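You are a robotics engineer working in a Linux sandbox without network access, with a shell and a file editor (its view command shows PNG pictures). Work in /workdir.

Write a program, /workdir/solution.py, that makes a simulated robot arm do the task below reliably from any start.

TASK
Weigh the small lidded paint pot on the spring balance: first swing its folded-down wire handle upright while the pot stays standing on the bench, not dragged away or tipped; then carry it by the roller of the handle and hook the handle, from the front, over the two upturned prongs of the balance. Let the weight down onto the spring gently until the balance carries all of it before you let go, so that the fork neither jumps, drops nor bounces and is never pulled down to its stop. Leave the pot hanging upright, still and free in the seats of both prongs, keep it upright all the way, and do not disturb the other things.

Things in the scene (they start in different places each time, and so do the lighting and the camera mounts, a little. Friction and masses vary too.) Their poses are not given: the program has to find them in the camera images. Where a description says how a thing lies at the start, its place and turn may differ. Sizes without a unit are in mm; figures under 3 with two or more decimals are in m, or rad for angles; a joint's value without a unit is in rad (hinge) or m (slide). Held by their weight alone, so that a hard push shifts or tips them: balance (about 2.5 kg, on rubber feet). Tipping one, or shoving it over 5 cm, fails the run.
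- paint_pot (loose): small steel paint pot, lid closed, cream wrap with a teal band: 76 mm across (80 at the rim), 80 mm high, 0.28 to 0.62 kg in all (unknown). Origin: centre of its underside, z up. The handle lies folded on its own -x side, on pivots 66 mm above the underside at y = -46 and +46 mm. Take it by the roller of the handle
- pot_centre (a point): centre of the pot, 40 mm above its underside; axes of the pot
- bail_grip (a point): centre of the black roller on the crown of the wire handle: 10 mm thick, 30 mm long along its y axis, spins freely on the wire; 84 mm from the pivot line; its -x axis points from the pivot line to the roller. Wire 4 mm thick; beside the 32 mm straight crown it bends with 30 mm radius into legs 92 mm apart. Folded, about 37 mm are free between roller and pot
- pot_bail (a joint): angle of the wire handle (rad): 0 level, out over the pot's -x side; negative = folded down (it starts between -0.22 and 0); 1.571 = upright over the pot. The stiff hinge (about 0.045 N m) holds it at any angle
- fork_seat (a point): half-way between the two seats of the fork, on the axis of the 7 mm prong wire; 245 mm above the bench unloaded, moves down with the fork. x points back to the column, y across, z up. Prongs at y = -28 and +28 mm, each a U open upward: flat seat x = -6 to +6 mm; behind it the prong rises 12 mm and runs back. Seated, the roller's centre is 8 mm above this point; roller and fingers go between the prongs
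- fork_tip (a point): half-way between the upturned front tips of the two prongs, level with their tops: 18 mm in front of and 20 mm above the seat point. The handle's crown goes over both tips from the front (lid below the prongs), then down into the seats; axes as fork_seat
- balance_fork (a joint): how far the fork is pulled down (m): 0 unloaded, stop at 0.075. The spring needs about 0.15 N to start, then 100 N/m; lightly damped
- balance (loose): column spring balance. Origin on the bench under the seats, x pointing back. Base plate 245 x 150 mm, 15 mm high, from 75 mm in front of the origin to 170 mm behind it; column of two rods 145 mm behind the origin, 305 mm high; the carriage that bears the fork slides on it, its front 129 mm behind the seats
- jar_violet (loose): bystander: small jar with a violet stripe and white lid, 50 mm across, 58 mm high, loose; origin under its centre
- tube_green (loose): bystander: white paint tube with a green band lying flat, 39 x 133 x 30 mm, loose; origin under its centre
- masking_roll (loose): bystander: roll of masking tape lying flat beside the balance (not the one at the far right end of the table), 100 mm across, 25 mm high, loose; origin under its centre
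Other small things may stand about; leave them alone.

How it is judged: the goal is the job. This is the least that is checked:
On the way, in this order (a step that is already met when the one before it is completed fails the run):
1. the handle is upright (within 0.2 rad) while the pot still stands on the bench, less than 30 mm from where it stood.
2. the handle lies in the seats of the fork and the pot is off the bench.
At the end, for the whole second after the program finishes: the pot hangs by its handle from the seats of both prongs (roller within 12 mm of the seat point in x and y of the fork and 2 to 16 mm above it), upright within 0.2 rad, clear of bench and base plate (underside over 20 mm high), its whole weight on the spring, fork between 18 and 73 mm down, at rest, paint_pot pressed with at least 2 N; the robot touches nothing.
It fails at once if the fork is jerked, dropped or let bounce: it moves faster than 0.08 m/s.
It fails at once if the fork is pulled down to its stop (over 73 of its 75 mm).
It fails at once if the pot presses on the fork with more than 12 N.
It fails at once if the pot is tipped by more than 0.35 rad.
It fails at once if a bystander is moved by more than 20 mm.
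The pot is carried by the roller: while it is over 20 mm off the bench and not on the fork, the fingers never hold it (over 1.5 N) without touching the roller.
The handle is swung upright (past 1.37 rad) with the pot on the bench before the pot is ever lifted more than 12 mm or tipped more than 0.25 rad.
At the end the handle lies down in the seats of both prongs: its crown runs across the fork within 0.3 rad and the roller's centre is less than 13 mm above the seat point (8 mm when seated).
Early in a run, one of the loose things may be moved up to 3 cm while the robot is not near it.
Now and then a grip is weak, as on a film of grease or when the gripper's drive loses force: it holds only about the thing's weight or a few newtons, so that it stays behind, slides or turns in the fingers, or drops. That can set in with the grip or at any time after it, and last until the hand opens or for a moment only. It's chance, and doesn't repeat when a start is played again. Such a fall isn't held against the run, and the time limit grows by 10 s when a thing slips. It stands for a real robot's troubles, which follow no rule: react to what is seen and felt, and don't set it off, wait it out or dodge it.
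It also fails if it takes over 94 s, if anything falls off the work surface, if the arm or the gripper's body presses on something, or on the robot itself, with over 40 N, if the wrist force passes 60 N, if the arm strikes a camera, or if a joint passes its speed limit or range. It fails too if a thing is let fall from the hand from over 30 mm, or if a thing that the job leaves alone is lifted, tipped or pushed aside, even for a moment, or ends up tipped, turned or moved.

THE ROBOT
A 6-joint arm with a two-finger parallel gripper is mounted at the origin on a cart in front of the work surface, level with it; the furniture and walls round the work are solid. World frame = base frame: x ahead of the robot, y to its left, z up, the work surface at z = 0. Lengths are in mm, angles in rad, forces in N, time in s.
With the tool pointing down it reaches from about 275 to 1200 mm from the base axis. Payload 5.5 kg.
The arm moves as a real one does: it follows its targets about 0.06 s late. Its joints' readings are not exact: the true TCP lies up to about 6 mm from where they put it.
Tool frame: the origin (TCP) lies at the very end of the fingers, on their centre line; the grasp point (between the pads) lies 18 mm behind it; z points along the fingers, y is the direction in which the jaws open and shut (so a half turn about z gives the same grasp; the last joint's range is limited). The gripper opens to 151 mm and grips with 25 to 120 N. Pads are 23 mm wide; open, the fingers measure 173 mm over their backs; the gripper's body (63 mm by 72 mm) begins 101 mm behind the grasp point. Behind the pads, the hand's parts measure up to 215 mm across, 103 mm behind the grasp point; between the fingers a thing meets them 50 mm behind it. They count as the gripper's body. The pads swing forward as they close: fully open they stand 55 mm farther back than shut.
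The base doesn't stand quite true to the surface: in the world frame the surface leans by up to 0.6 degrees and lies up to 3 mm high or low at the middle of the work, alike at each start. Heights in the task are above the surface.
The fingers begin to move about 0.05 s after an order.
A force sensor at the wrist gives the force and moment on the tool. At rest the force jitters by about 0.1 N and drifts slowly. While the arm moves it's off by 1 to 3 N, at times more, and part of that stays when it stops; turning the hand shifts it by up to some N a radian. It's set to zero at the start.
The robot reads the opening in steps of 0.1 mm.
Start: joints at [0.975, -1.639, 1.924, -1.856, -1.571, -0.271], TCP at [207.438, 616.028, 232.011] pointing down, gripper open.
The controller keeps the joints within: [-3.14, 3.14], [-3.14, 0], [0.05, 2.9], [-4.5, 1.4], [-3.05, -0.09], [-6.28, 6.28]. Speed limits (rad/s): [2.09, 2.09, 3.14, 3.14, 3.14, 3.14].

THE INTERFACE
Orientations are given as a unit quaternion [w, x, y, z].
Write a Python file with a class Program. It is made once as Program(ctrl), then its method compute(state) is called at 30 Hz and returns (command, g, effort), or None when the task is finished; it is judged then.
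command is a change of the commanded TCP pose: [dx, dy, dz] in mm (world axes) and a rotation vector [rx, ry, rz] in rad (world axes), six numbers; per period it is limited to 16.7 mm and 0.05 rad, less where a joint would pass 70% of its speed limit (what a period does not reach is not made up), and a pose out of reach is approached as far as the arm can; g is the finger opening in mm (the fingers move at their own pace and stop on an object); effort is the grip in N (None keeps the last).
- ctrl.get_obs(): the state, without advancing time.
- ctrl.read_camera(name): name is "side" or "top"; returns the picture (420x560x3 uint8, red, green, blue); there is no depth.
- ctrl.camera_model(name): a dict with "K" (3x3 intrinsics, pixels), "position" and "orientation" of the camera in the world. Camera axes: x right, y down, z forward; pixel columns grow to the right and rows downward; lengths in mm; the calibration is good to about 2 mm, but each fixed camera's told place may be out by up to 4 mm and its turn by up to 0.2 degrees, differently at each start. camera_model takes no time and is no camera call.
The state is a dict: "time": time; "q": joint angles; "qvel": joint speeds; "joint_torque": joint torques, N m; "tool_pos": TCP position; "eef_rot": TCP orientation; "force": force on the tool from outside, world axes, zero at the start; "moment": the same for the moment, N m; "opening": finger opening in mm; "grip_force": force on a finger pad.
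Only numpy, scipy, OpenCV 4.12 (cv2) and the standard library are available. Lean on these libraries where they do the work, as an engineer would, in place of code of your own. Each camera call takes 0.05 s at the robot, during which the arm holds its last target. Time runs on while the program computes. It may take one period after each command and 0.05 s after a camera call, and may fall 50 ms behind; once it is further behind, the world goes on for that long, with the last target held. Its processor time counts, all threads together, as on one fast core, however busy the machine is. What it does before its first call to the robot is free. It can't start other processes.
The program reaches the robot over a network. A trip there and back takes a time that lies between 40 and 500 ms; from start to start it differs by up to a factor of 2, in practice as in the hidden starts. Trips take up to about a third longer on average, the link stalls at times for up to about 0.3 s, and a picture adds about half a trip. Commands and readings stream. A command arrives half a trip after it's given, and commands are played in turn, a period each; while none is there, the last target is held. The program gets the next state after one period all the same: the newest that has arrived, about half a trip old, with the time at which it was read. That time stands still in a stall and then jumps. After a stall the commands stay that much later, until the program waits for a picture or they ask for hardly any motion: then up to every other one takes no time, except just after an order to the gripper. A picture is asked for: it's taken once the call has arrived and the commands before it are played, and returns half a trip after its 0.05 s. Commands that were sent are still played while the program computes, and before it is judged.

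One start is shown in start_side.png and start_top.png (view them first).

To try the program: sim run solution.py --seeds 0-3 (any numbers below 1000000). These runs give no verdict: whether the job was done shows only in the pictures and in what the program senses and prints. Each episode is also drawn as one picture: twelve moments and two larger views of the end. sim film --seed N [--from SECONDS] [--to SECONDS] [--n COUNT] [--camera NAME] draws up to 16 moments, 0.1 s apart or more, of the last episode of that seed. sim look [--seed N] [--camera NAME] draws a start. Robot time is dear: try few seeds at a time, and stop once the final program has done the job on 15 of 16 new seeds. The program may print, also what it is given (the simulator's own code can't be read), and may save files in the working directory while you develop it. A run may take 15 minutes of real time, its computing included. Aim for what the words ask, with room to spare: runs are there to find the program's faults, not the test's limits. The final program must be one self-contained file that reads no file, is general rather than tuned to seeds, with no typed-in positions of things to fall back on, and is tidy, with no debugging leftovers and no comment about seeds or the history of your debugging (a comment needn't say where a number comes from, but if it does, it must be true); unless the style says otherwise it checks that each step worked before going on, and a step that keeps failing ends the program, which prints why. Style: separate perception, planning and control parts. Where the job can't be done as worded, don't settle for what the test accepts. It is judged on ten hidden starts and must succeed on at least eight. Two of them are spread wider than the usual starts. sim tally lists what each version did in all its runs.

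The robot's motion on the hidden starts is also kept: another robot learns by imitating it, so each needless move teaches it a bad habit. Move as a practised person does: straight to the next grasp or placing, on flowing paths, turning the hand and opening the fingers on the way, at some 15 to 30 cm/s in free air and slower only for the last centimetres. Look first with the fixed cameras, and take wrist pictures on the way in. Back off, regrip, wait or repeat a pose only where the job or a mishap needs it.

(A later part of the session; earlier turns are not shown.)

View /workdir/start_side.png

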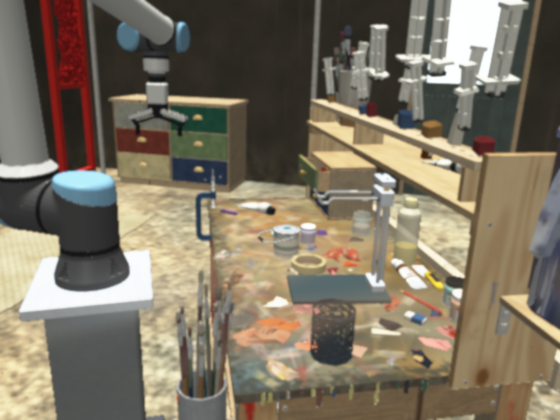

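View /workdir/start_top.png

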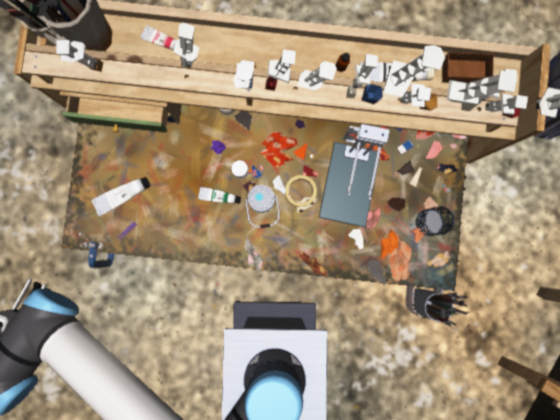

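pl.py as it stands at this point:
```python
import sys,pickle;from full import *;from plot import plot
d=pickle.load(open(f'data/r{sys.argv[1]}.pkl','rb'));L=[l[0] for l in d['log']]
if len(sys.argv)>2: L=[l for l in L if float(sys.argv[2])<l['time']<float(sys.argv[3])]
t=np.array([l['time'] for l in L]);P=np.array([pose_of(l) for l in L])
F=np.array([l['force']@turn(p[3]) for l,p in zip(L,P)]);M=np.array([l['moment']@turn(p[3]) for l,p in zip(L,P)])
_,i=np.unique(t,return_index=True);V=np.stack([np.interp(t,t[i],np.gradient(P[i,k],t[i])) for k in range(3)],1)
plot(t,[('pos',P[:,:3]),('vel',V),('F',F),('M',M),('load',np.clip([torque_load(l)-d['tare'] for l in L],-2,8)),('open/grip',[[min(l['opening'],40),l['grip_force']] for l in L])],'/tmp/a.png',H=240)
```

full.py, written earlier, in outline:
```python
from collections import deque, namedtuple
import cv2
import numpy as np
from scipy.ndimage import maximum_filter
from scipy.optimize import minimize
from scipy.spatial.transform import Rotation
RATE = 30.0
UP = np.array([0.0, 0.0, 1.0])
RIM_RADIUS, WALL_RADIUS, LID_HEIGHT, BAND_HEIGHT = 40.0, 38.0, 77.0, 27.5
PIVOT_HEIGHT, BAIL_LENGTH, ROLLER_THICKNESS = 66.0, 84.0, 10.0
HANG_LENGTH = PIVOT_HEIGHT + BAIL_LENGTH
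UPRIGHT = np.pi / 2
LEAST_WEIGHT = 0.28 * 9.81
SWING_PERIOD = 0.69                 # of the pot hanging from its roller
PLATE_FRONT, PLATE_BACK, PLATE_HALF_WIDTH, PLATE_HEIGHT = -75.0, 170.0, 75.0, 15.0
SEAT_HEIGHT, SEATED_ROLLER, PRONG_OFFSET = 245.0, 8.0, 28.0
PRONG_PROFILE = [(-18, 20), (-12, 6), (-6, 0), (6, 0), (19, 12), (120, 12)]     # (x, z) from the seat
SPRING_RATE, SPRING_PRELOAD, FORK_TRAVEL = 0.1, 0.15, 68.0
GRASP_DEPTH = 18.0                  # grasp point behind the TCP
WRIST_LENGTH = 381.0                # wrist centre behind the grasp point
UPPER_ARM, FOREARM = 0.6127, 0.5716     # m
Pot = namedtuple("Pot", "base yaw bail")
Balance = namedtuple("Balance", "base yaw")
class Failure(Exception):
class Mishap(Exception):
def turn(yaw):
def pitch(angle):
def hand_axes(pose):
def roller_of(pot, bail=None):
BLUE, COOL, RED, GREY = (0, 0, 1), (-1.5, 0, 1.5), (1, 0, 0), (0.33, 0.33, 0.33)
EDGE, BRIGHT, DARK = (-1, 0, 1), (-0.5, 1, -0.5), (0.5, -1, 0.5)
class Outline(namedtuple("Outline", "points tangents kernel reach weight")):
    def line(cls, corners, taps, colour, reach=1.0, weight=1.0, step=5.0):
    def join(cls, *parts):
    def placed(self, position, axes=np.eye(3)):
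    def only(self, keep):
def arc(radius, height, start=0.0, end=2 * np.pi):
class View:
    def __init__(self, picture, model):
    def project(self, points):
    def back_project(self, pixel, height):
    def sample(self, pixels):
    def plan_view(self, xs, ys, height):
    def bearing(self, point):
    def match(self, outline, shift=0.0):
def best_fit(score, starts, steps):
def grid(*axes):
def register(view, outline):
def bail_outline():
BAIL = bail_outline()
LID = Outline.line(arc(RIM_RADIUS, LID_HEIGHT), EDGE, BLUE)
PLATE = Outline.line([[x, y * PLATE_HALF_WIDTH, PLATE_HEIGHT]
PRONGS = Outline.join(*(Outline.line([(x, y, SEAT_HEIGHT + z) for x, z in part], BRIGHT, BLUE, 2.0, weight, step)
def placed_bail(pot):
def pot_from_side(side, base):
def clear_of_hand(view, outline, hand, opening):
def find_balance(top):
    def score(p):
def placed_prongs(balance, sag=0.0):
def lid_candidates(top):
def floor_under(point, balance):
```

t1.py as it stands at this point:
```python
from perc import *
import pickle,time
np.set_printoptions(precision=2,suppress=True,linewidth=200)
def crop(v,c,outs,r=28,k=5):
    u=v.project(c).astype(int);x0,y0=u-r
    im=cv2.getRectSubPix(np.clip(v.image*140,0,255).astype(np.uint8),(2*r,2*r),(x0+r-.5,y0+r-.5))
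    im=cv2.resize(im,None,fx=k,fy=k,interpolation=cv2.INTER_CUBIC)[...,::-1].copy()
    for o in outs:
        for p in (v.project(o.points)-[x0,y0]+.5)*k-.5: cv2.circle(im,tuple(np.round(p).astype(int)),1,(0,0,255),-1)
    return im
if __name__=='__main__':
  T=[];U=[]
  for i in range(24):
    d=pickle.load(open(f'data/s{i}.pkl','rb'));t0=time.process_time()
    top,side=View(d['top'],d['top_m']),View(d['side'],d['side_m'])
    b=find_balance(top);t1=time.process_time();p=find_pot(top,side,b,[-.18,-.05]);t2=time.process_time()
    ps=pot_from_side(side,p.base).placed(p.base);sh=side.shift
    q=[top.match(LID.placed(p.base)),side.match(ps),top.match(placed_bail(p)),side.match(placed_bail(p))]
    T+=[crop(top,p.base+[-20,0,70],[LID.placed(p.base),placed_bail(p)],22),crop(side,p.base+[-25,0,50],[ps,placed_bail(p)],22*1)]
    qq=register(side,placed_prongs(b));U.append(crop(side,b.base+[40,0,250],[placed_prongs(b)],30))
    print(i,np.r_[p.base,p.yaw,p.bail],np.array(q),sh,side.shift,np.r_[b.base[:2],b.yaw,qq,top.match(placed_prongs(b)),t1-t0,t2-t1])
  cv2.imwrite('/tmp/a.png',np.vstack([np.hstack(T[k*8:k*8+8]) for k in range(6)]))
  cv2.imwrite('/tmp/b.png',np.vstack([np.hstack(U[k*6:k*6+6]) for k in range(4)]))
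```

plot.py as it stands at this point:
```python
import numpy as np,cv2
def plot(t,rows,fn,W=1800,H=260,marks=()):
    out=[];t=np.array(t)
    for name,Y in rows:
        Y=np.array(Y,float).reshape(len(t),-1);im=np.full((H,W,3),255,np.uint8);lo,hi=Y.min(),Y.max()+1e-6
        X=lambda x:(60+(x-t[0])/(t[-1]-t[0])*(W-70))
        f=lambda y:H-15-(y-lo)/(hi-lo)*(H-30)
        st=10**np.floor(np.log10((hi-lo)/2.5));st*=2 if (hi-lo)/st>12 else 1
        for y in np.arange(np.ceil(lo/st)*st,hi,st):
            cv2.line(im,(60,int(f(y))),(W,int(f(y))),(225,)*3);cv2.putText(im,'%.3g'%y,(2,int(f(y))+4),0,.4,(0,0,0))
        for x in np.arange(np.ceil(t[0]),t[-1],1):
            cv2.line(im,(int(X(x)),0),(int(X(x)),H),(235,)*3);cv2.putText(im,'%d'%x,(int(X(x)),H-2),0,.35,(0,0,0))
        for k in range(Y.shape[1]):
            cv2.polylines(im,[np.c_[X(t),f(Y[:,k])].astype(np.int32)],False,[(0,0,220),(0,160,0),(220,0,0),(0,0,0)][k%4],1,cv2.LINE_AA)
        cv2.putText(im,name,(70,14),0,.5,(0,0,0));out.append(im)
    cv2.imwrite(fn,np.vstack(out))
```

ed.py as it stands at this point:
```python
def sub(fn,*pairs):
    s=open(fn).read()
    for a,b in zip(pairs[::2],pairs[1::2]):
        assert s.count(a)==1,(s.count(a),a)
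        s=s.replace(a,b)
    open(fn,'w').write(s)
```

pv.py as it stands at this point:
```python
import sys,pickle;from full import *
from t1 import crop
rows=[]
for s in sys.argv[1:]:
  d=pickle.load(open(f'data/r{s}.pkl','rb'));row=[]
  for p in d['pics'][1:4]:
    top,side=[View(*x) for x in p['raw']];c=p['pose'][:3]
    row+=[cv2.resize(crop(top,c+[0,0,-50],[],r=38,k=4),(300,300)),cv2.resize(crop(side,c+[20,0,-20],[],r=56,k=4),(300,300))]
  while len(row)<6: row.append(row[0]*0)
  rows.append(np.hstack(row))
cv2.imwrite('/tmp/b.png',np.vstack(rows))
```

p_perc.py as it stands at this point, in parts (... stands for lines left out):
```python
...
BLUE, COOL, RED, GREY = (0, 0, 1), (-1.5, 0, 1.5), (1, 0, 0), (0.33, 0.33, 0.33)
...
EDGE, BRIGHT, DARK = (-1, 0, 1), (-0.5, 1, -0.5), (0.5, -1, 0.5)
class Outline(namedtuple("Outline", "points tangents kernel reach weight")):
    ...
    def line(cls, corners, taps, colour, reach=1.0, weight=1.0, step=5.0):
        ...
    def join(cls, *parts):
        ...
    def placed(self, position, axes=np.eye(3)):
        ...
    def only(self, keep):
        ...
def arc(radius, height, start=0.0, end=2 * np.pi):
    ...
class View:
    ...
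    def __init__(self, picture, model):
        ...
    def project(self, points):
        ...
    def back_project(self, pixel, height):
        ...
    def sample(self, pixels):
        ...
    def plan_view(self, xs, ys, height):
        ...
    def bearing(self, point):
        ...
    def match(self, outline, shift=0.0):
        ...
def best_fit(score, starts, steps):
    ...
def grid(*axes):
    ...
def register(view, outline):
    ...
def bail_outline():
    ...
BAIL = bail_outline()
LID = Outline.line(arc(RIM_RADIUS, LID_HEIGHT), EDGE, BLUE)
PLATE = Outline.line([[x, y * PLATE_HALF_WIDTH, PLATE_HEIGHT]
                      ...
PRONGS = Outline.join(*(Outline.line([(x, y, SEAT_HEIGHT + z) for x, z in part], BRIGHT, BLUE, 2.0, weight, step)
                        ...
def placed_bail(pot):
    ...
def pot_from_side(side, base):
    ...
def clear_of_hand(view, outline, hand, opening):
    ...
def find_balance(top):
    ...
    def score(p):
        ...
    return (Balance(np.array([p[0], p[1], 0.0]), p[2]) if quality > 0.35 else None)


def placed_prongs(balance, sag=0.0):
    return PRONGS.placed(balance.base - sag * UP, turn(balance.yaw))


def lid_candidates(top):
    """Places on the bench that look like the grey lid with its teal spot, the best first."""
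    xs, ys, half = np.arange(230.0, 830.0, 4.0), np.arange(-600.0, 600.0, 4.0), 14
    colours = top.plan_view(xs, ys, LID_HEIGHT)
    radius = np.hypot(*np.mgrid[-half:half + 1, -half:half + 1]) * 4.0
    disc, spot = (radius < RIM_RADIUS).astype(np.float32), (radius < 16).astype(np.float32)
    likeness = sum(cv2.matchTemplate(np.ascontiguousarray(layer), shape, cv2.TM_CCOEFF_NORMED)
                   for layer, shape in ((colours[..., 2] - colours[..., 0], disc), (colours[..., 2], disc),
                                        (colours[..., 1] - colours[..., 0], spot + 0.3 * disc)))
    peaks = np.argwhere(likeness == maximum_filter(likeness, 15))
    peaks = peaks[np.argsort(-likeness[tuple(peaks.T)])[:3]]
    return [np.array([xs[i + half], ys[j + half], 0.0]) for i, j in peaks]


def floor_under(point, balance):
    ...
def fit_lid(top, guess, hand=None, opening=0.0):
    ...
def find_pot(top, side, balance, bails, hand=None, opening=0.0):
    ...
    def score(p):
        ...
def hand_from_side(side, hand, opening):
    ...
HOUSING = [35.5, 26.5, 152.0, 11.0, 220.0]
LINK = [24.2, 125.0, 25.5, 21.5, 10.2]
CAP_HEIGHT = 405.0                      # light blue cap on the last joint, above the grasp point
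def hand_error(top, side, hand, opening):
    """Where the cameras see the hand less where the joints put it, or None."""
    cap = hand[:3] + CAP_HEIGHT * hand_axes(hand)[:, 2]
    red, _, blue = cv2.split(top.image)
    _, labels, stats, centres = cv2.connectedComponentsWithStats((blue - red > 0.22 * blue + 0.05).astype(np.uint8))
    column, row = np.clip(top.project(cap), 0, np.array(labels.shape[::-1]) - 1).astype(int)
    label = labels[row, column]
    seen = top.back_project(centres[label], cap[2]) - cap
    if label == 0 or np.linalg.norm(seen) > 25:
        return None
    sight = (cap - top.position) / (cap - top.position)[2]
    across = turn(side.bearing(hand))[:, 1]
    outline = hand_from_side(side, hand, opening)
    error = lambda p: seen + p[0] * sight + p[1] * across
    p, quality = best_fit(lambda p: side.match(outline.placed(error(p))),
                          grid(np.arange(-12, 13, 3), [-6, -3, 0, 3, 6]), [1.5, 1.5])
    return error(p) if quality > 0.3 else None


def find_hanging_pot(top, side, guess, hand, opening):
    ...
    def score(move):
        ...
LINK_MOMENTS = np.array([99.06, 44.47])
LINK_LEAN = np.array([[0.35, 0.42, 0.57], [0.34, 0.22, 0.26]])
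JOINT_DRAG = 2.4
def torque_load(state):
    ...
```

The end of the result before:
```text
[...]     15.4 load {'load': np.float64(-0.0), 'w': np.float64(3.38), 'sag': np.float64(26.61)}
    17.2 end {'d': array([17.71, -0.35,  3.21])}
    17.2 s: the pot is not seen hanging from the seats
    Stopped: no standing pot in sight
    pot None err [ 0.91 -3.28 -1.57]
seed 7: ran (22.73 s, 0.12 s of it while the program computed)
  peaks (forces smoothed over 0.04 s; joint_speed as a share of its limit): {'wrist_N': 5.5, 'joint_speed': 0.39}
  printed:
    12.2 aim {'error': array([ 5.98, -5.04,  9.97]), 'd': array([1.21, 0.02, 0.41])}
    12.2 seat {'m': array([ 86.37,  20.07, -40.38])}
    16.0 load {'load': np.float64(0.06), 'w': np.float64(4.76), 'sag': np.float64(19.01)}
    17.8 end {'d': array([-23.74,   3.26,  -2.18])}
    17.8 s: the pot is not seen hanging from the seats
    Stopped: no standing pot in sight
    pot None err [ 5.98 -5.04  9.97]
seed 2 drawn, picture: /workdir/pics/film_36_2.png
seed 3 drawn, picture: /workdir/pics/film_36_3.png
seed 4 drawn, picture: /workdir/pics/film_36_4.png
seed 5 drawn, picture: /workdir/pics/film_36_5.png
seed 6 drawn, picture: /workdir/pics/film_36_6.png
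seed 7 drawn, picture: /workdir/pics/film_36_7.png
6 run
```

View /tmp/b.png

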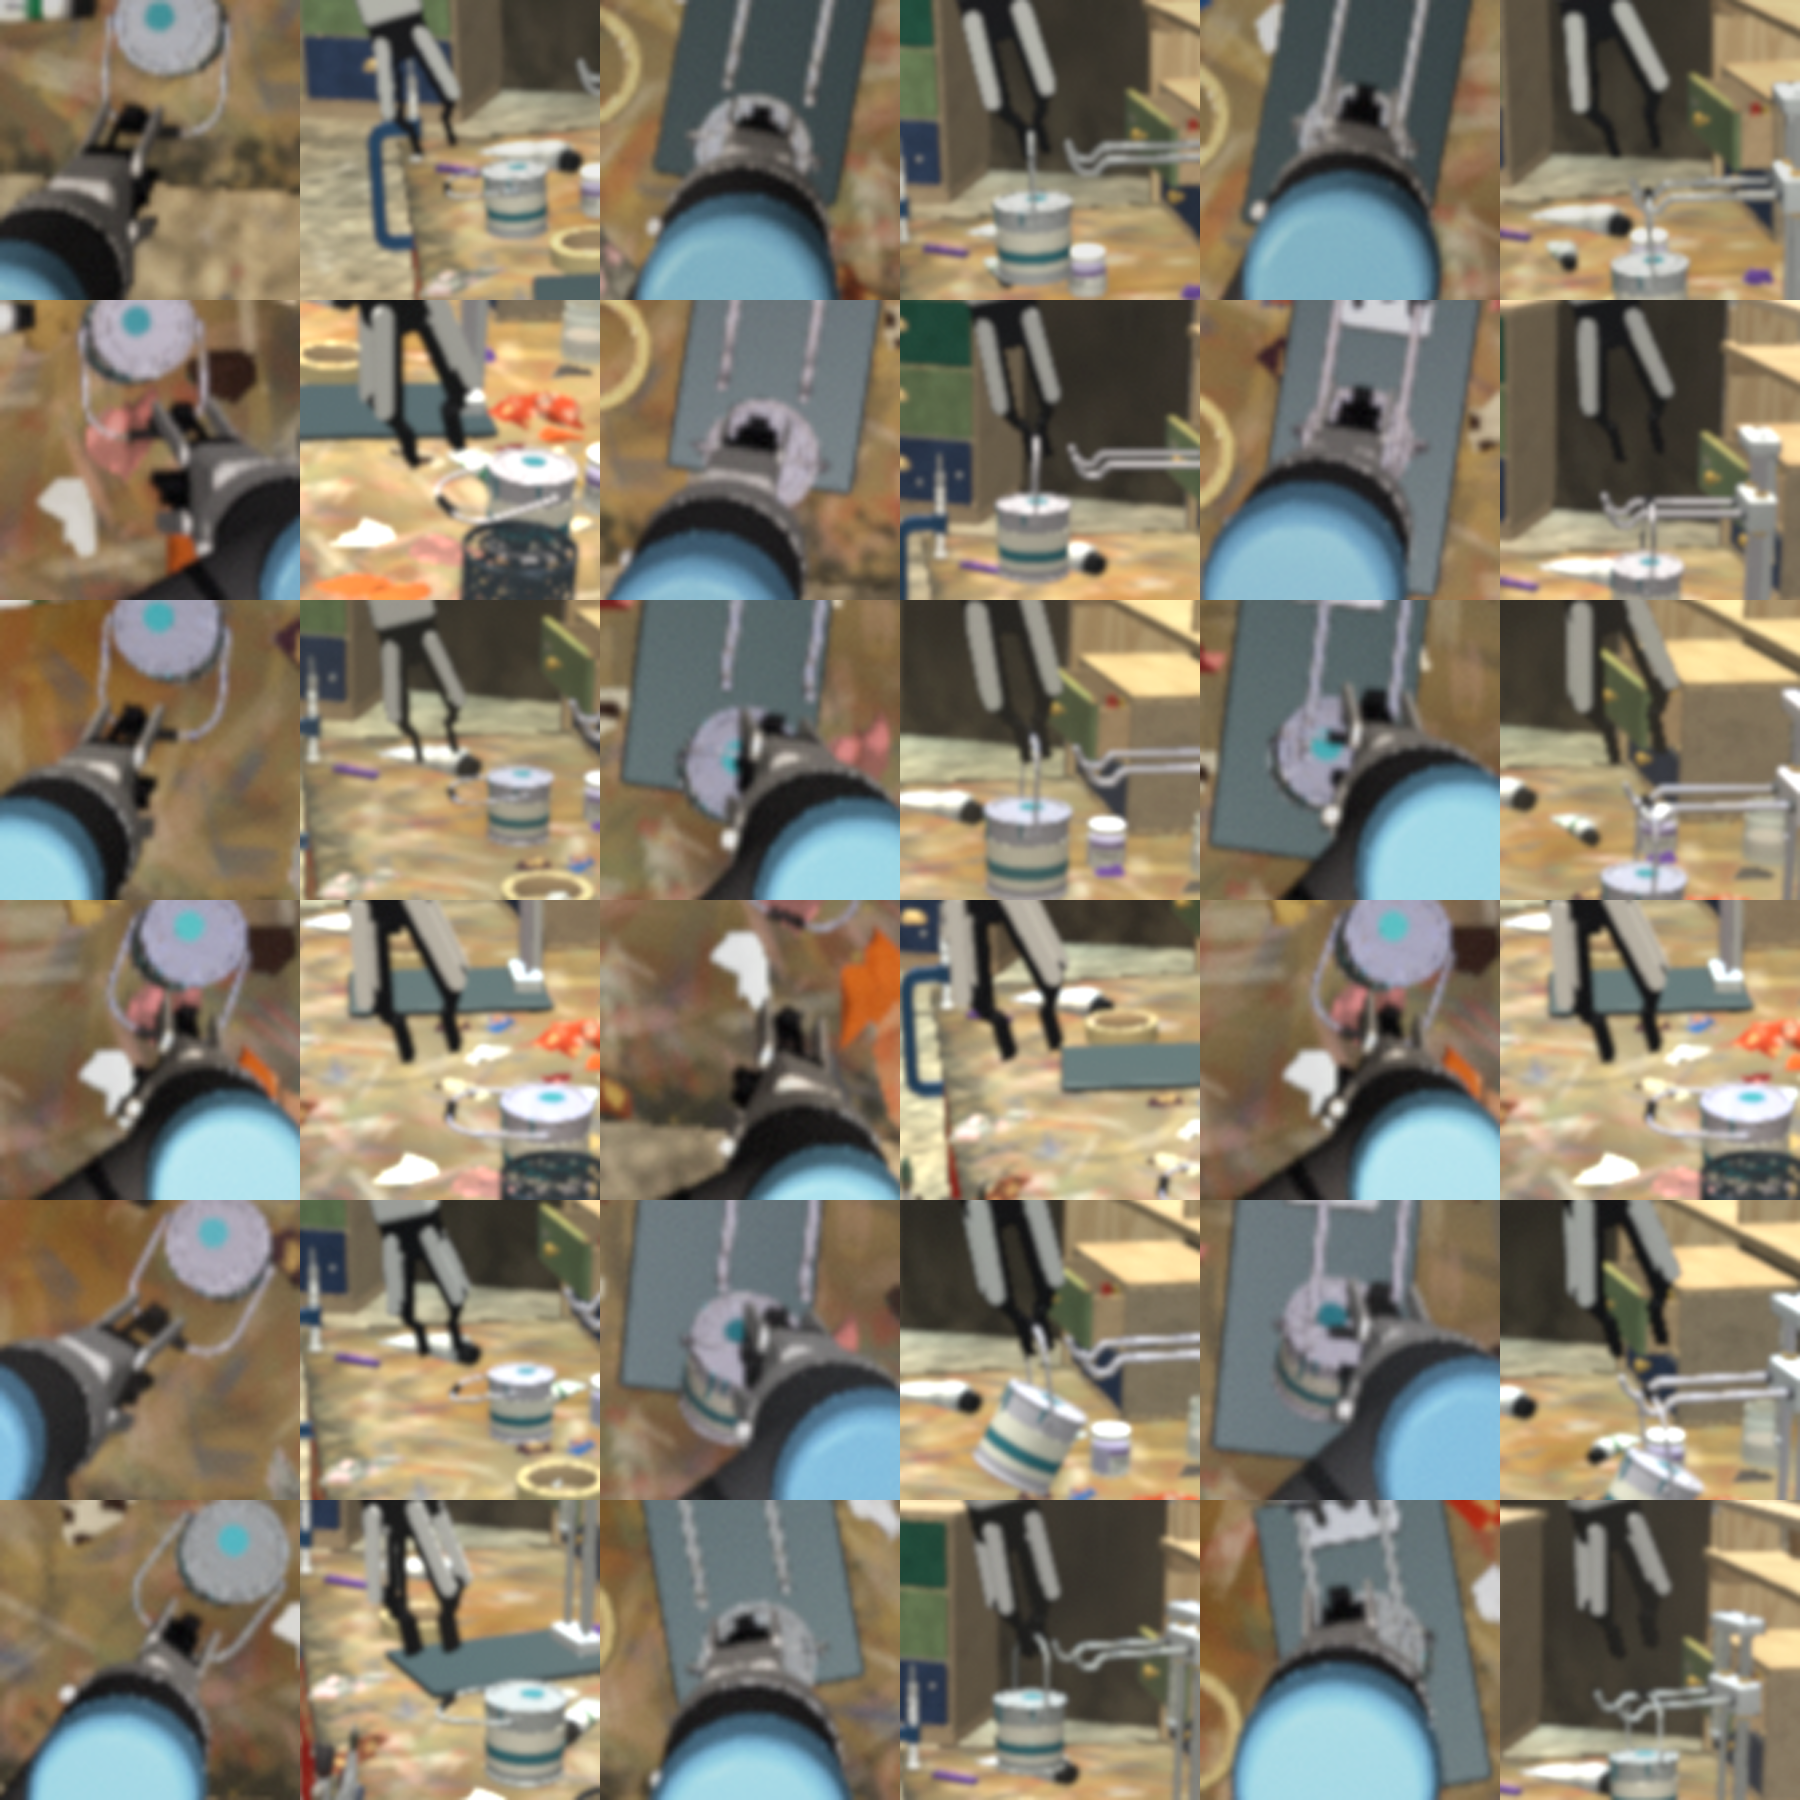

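```bash
cd /workdir; python3 pl.py 6 4 10; sim film --seed 6 --from 6.2 --to 8.6 --n 4 --camera side; cat > t4.py <<'E'
import sys,pickle;from full import *
from t1 import crop
d=pickle.load(open('data/r5.pkl','rb'));p=d['pics'][1];top,side=[View(*x) for x in p['raw']]
b=Balance(*p['bal']);pot=find_pot(top,side,b,[0],p['pose'],32);print(pot,hand_error(top,side,p['pose'],32))
cv2.imwrite('/tmp/b.png',np.hstack([x[0][...,::-1] for x in p['raw']]))
E
python3 t4.py
```

View /tmp/a.png

View /tmp/b.png

View /workdir/pics/part_6_0.png

```text
picture: /workdir/pics/part_1_6.png
Pot(base=array([ 551.09, -304.9 ,    0.  ]), yaw=np.float64(-0.3962887573242178), bail=np.float64(0.00515869140625)) None
```

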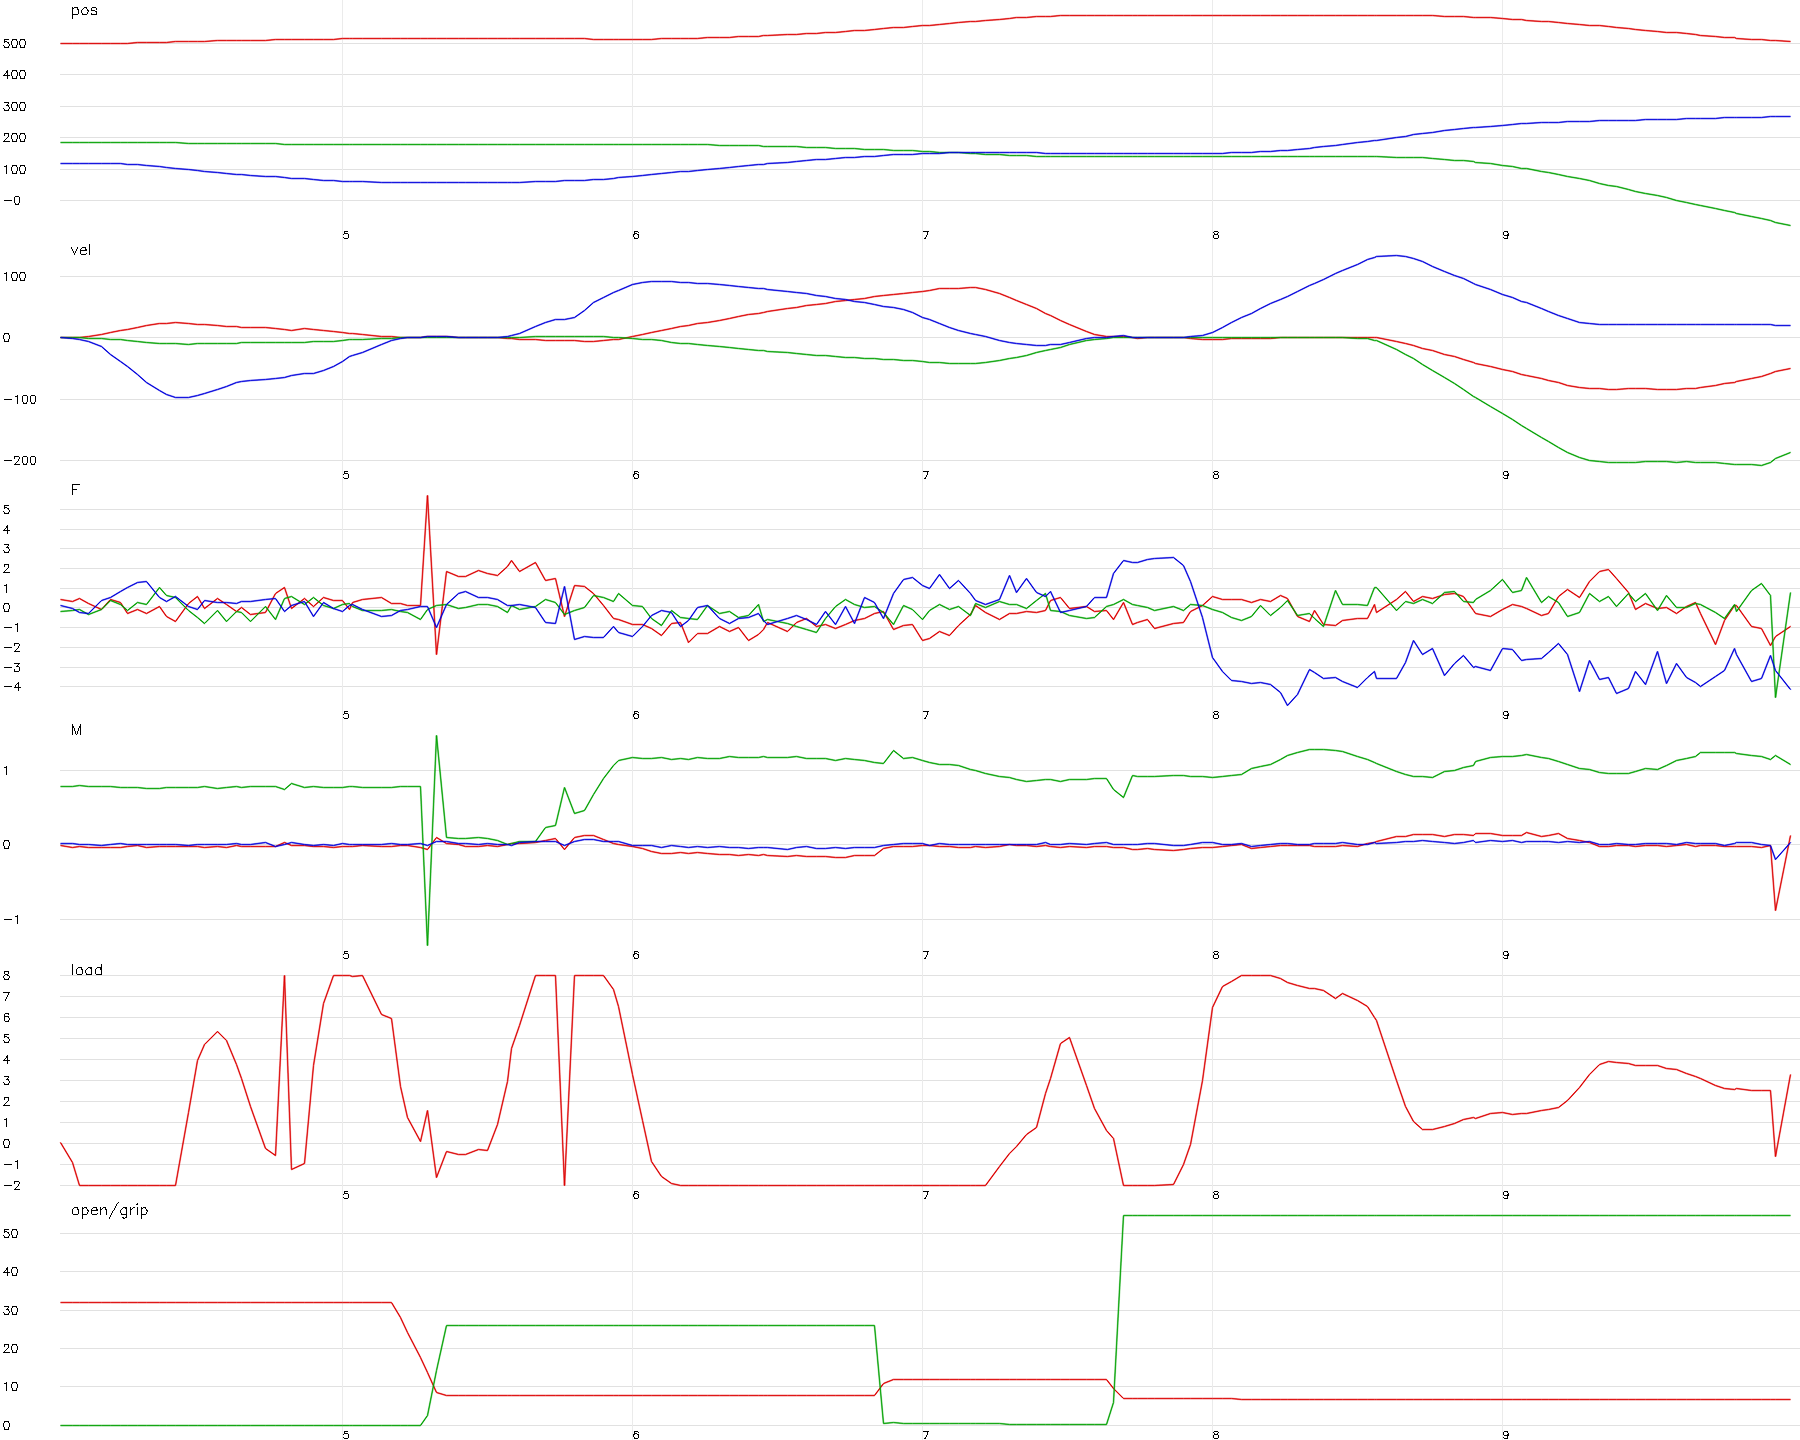

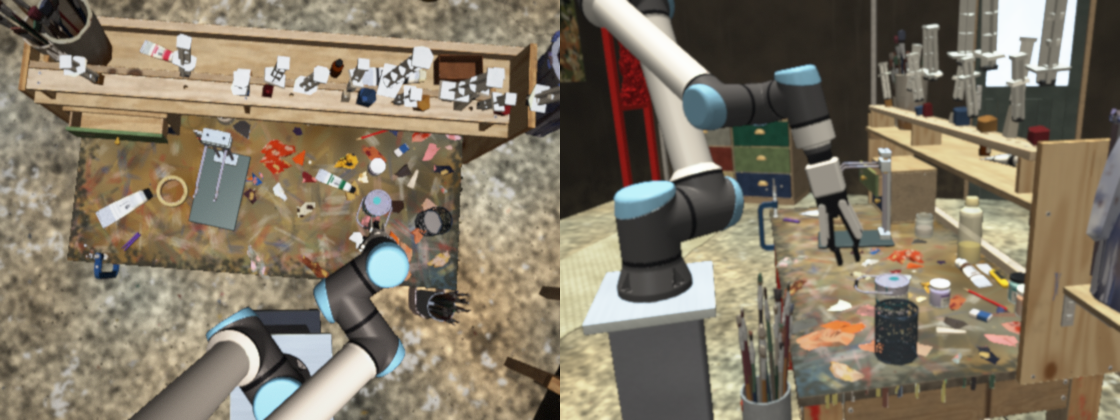

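```text
The path /workdir/pics/part_6_0.png does not exist. Please provide a valid path.
```

```bash
cd /workdir; cat > sw.py <<'E'
import sys,pickle;from full import *;from plot import plot
ims=[]
for s in sys.argv[1:]:
    d=pickle.load(open(f'data/r{s}.pkl','rb'));L=[l[0] for l in d['log']];G=np.array([l['grip_force'] for l in L]);k=np.argmax(G>15)
    L=L[k-6:k+135];t=np.array([l['time'] for l in L]);P=np.array([pose_of(l) for l in L]);t=t-t[0]
    F=np.array([l['force']@turn(p[3]) for l,p in zip(L,P)]);M=np.array([l['moment']@turn(p[3]) for l,p in zip(L,P)])
    from scipy.ndimage import uniform_filter1d as uf
    fn=-(M[:,1]-M[:3,1].mean())/.275
    plot(t,[(f'{s} Fjaw(M) Fz grip/20 Fy(M)',np.clip(np.c_[fn,(M[:,0]-M[:3,0].mean())/.275,uf(F[:,2],3),[l['grip_force']/20 for l in L]],-4,8))],'/tmp/x.png',W=900,H=330);ims.append(cv2.imread('/tmp/x.png'))
if len(ims)%2: ims.append(ims[0]*0)
cv2.imwrite('/tmp/a.png',np.vstack([np.hstack(ims[i:i+2]) for i in range(0,len(ims),2)]))
E
python3 sw.py 0 1 2 3 4 6 7; cat >> t4.py <<'E'
from t1 import crop
o=[]
for s in range(8):
  d=pickle.load(open(f'data/r{s}.pkl','rb'))
  for p in d['pics'][1:3]:
    top,side=[View(*x) for x in p['raw']];h=p['pose'];cap=h[:3]+405*hand_axes(h)[:,2]
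    a=crop(top,cap,[],36,3);f=np.log(np.maximum(top.image,0)+.05);top.image=np.repeat((f[...,2:]-f[...,:1]+.5)*1.3,3,2);o.append(np.vstack([a,crop(top,cap,[],36,3)]))
cv2.imwrite('/tmp/b.png',np.vstack([np.hstack(o[:8]),np.hstack(o[8:])]))
E
python3 t4.py
```

View /tmp/a.png

View /tmp/b.png

```text
Pot(base=array([ 551.09, -304.9 ,    0.  ]), yaw=np.float64(-0.3962887573242178), bail=np.float64(0.00515869140625)) None
```

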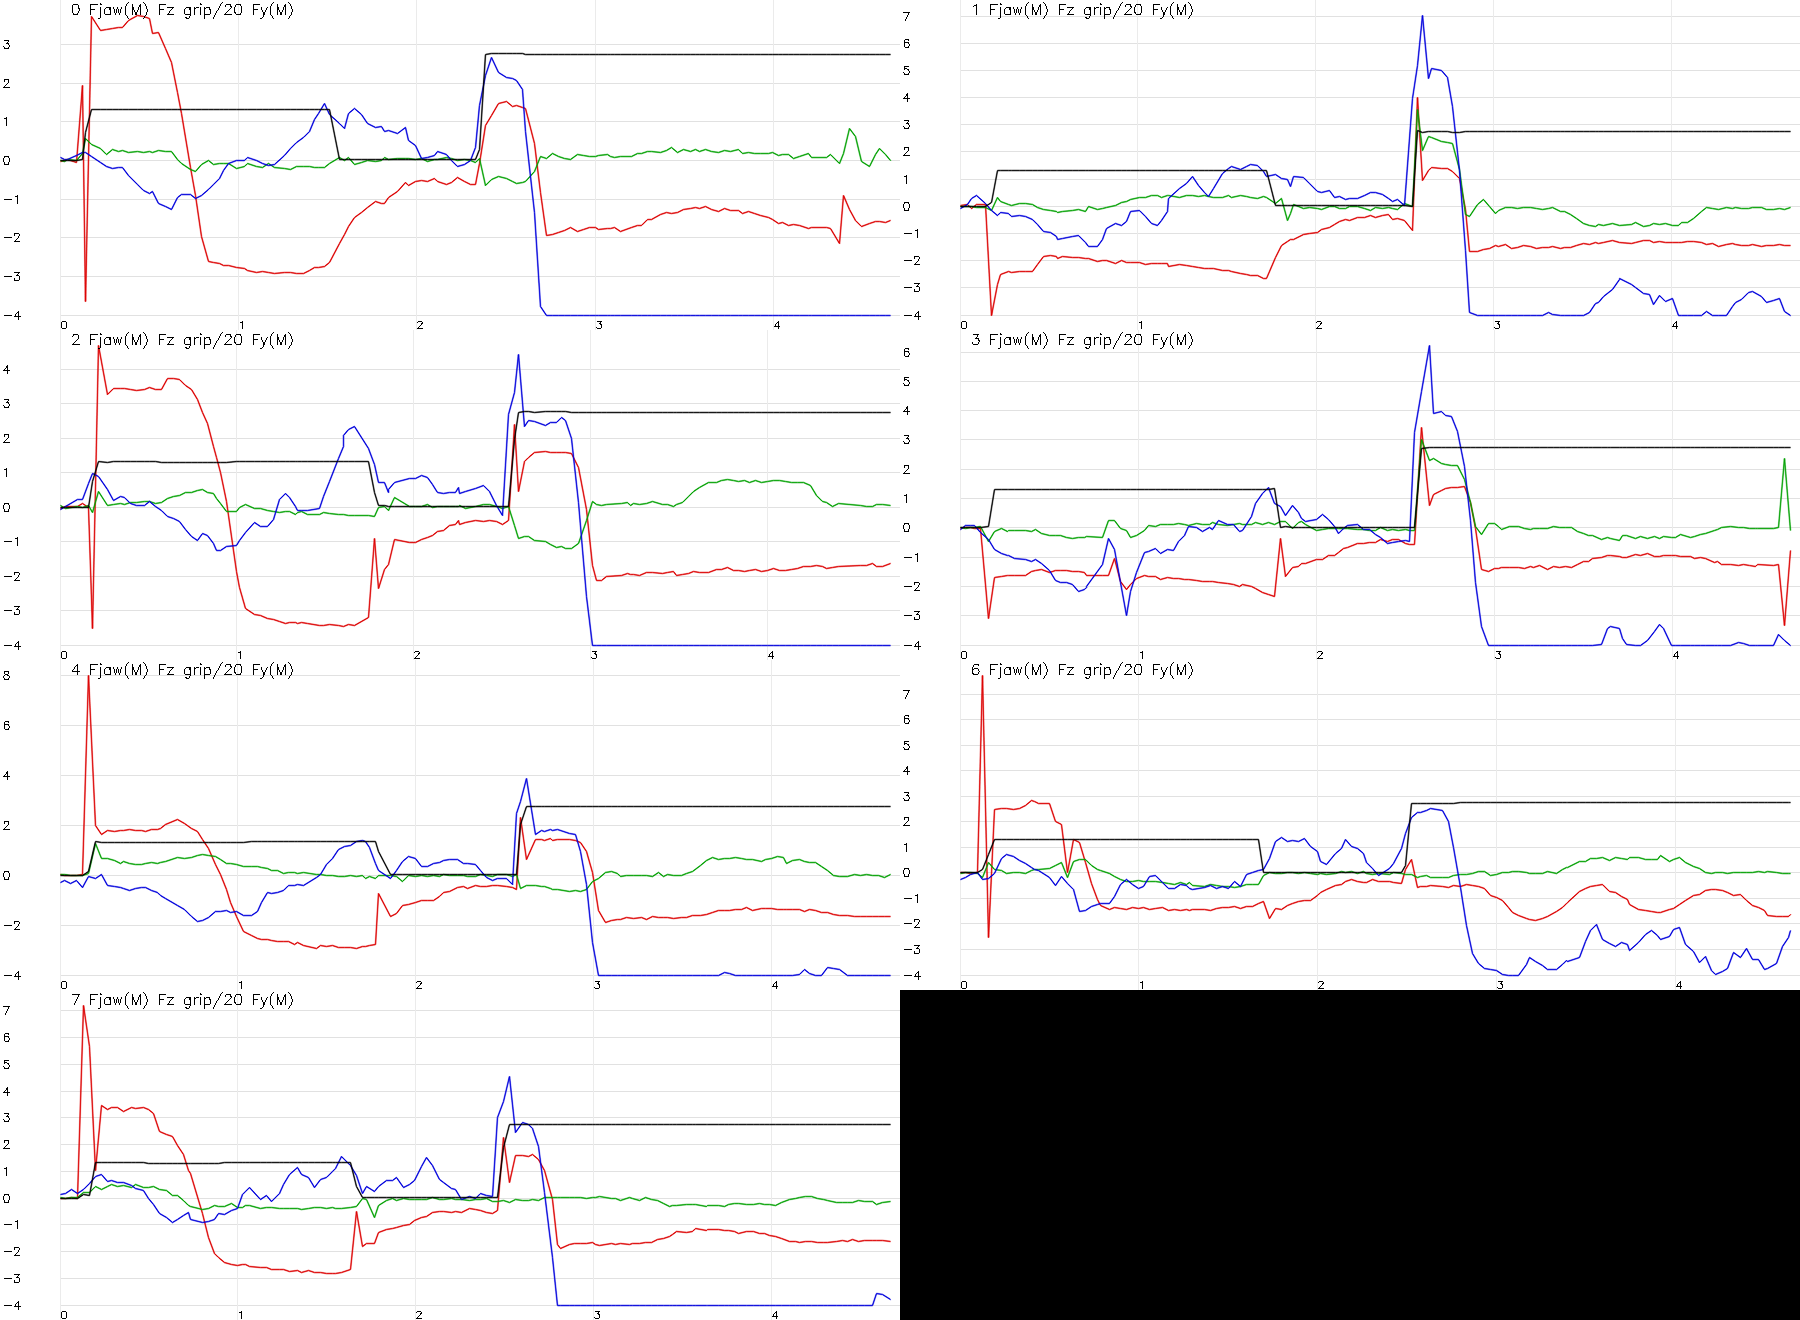

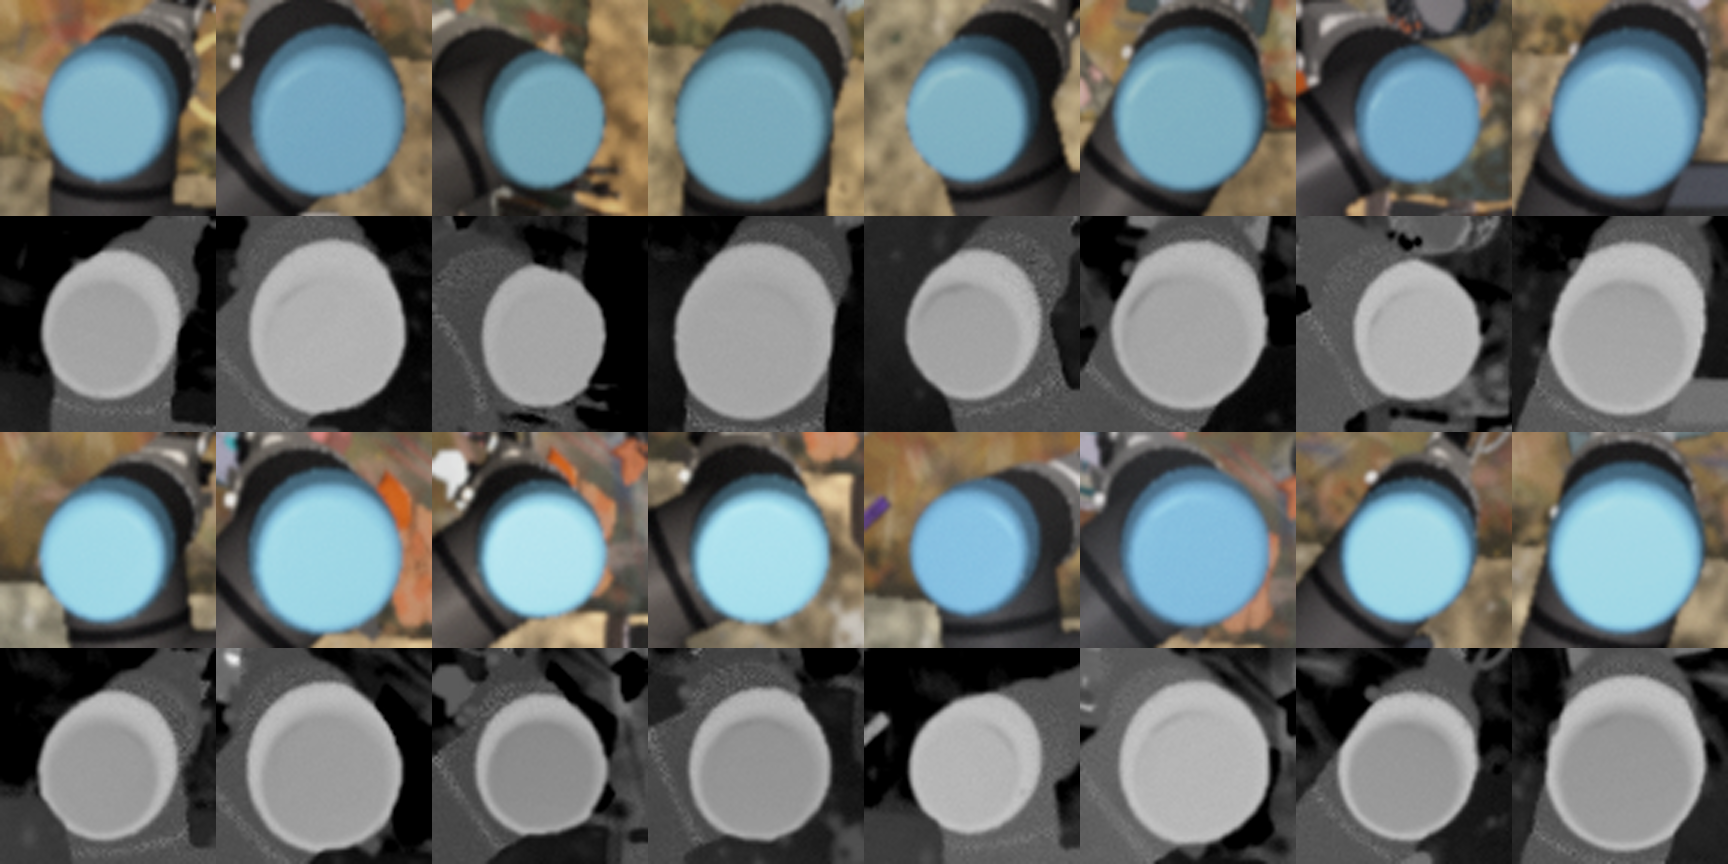

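```bash
cd /workdir; python3 - <<'E'
from ed import sub
sub('p_perc.py','''    red, _, blue = cv2.split(top.image)
    _, labels, stats, centres = cv2.connectedComponentsWithStats((blue - red > 0.22 * blue + 0.05).astype(np.uint8))
    column, row = np.clip(top.project(cap), 0, np.array(labels.shape[::-1]) - 1).astype(int)
    label = labels[row, column]
    seen = top.back_project(centres[label], cap[2]) - cap
    if label == 0 or np.linalg.norm(seen) > 25:
        return None
''','''    red, _, blue = cv2.split(top.image)
    column, row = np.clip(top.project(cap), 0, np.array(red.shape[::-1]) - 1).astype(int)
    like_cap = (blue > 0.7 * blue[row, column]) & (blue - red > 0.5 * (blue - red)[row, column])
    _, labels, _, centres = cv2.connectedComponentsWithStats(like_cap.astype(np.uint8))
    seen = top.back_project(centres[labels[row, column]], cap[2]) - cap
    if not like_cap[row, column] or np.linalg.norm(seen) > 25:
        return None
''','''    return error(p) if quality''','''    hand_error.dbg = (p, quality)
    return error(p) if quality''',
'''def lid_candidates''','''def track_balance(top, side, known, hand, opening):
    """The balance near where it was known to be, with the hand in the way; side is registered on the fork."""
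    near_plate = PLATE.only(PLATE.points[:, 0] > 0.0)

    def moved(p):
        return Balance(known.base + turn(known.yaw) @ [p[0], p[1], 0.0], known.yaw + p[2])

    def score(p):
        base, yaw = moved(p)
        return sum(view.match(outline.placed(base, turn(yaw)))
                   for view, outline in ((top, near_plate), (top, PRONGS), (side, PRONGS)))

    steps = np.arange(-36.0, 37.0, 6.0)
    starts = grid(steps, steps, [0.0])
    across = max(starts, key=score)[1]
    p, quality = best_fit(score, grid(np.arange(-36.0, 37.0, 4.0), across + np.array([-2, 2]), [-0.04, 0, 0.04]), [2, 2, 0.015])
    track_balance.dbg = (p, quality)
    return moved(p) if quality > 1.0 else None


def lid_candidates''')
E
cat p_head.py p_perc.py p_plan.py p_ctrl.py > full.py
cat > t5.py <<'E'
import sys,pickle,time,full;from full import *
np.set_printoptions(precision=2,suppress=True,linewidth=200)
if len(sys.argv)>1: full.CAP_HEIGHT=float(sys.argv[1])
for s in (0,1,2,3,4,5,6,7):
    d=pickle.load(open(f'data/r{s}.pkl','rb'));V=[[View(*x) for x in p['raw']] for p in d['pics']]
    top,side=V[0];b=find_balance(top);register(side,placed_prongs(b));sh=side.shift
    top,side=V[1];h=d['pics'][1]['pose'];pot=find_pot(top,side,b,[-.1],h,32);e=hand_error(top,side,h,32);print(s,'hover y=%d'%h[1],e,*hand_error.dbg,end=' | ')
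    if s==5: print();continue
    top,side=V[2];h=d['pics'][2]['pose'];side.shift=sh;t0=time.time();b2=track_balance(top,side,b,h,7);t0=time.time()-t0
    register(side,placed_prongs(b2));e2=hand_error(top,side,h,7);hh=shifted(h,e2);ex=hh[:3]+2*hand_axes(hh)[:,2]-150*UP
    print('y=%d'%h[1],*track_balance.dbg,'%.2f'%t0,e2,*hand_error.dbg,(find_hanging_pot(top,side,ex,hh,7)-ex)@turn(h[3]))
E
python3 t5.py 410;python3 t5.py 418
```

```text
0 hover y=123 [ 3.13  1.66 -1.99] [-1.99  5.16] 0.8575924348312732 | y=-65 [-0.43 -0.19  0.01] 2.432108993864119 0.05 [ 3.59 -1.83 -1.28] [-1.28  6.26] 0.8454774094144701 [-0.13 -0.49 -0.24]
1 hover y=-309 [-7.33  1.09  5.21] [5.21 0.55] 0.6887233532638579 | y=138 [-0.08  0.01  0.  ] 2.3622109492691887 0.05 [-0.14  2.68 -2.05] [-2.05  6.08] 0.8484387260039514 [-2.26  2.61  1.  ]
2 hover y=235 [ 2.42  4.79 -1.37] [-1.37  5.59] 0.8857119066929073 | y=-41 [-0.1  -0.16  0.  ] 2.273811439371262 0.05 [ 5.9   0.54 -1.88] [-1.88  7.86] 0.8888416151104893 [-1.02 -0.13  0.33]
3 hover y=-308 [-4.21 -6.97  1.58] [1.58 1.81] 0.7109385327494385 | y=35 [-0.31 -0.01  0.  ] 2.191923416578995 0.05 [ 2.53 -3.9  -3.48] [-3.48  7.82] 0.8373984870433966 [-3.   -1.17  1.22]
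4 hover y=202 [-3.91  4.2  -0.79] [-0.79  3.21] 0.8495200129655223 | y=-181 [ 0.1  -0.09  0.01] 2.3104380374248144 0.05 [-3.61 -0.2  -0.39] [-0.39  4.62] 0.865979794343825 [-0.85  2.89  0.3 ]
5 hover y=-266 [-1.6  -1.61  3.35] [3.35 5.47] 0.8252343708713665 | 
6 hover y=185 [ 0.13  2.04 -3.13] [-3.13  5.5 ] 0.8822516374584394 | 0 hover y=123 [ 2.79  0.72 -1.89] [-1.89  2.95] 0.8575550168642616 | y=-65 [-0.43 -0.19  0.01] 2.432108993864119 0.05 [ 3.98 -0.35 -1.46] [-1.46  3.99] 0.8454768218852047 [-0.52 -1.46 -0.1 ]
1 hover y=-309 [-6.35  4.37  4.2 ] [ 4.2  -0.71] 0.6885129414179406 | y=138 [-0.08  0.01  0.  ] 2.3622109492691887 0.05 [-0.33  1.91 -1.8 ] [-1.8   3.33] 0.8481961305572564 [-2.12  3.28  0.66]
2 hover y=235 [ 2.18  3.13 -1.05] [-1.05  2.68] 0.8855095165055034 | y=-41 [-0.1  -0.16  0.  ] 2.273811439371262 0.05 [ 6.03  0.67 -1.9 ] [-1.9   5.87] 0.8888640570880908 [-1.15 -0.05  0.16]
3 hover y=-308 [-3.2  -4.33  0.8 ] [0.8  0.72] 0.7108773428972806 | y=35 [-0.31 -0.01  0.  ] 2.191923416578995 0.05 [ 2.49 -4.15 -3.45] [-3.45  5.24] 0.8373004597690816 [-3.03 -0.94  1.31]
4 hover y=202 [-4.23  2.85 -0.47] [-0.47  0.89] 0.8496200686298329 | y=-181 [ 0.1  -0.09  0.01] 2.3104380374248144 0.05 [-3.19  1.34 -0.71] [-0.71  2.96] 0.8652390596762126 [-1.11  1.62  0.46]
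5 hover y=-266 [-1.28 -0.27  3.21] [3.21 3.85] 0.8268036036370473 | 
6 hover y=185 [-0.31 -0.4  -2.36] [-2.36  3.44] 0.8820559053814097 | y=-208 [ 0.25 -0.12  0.01] 2.3957872614920293 0.05 [ 0.88 -3.24 -1.48] [-1.48  3.96] 0.9052108962255975 [11.64  3.43 10.39]
7 hover y=-124 [-0.03 -1.74  0.66] [0.66 5.48] 0.872031989959935 | y=78 [1.57 0.03 0.  ] 2.070370944990172 0.05 [ 1.59 -3.57 -1.99] [-1.99  6.37] 0.8381370904236806 [ 0.75  1.07 -1.07]
Traceback (most recent call last):
  File "/workdir/t5.py", line 11, in <module>
    print('y=%d'%h[1],*track_balance.dbg,'%.2f'%t0,e2,*hand_error.dbg,(find_hanging_pot(top,side,ex,hh,7)-ex)@turn(h[3]))
                                                                       ~~~~~~~~~~~~~~~~~~~~~~~~~~~~~~~~~~^~~
TypeError: unsupported operand type(s) for -: 'NoneType' and 'float'
```

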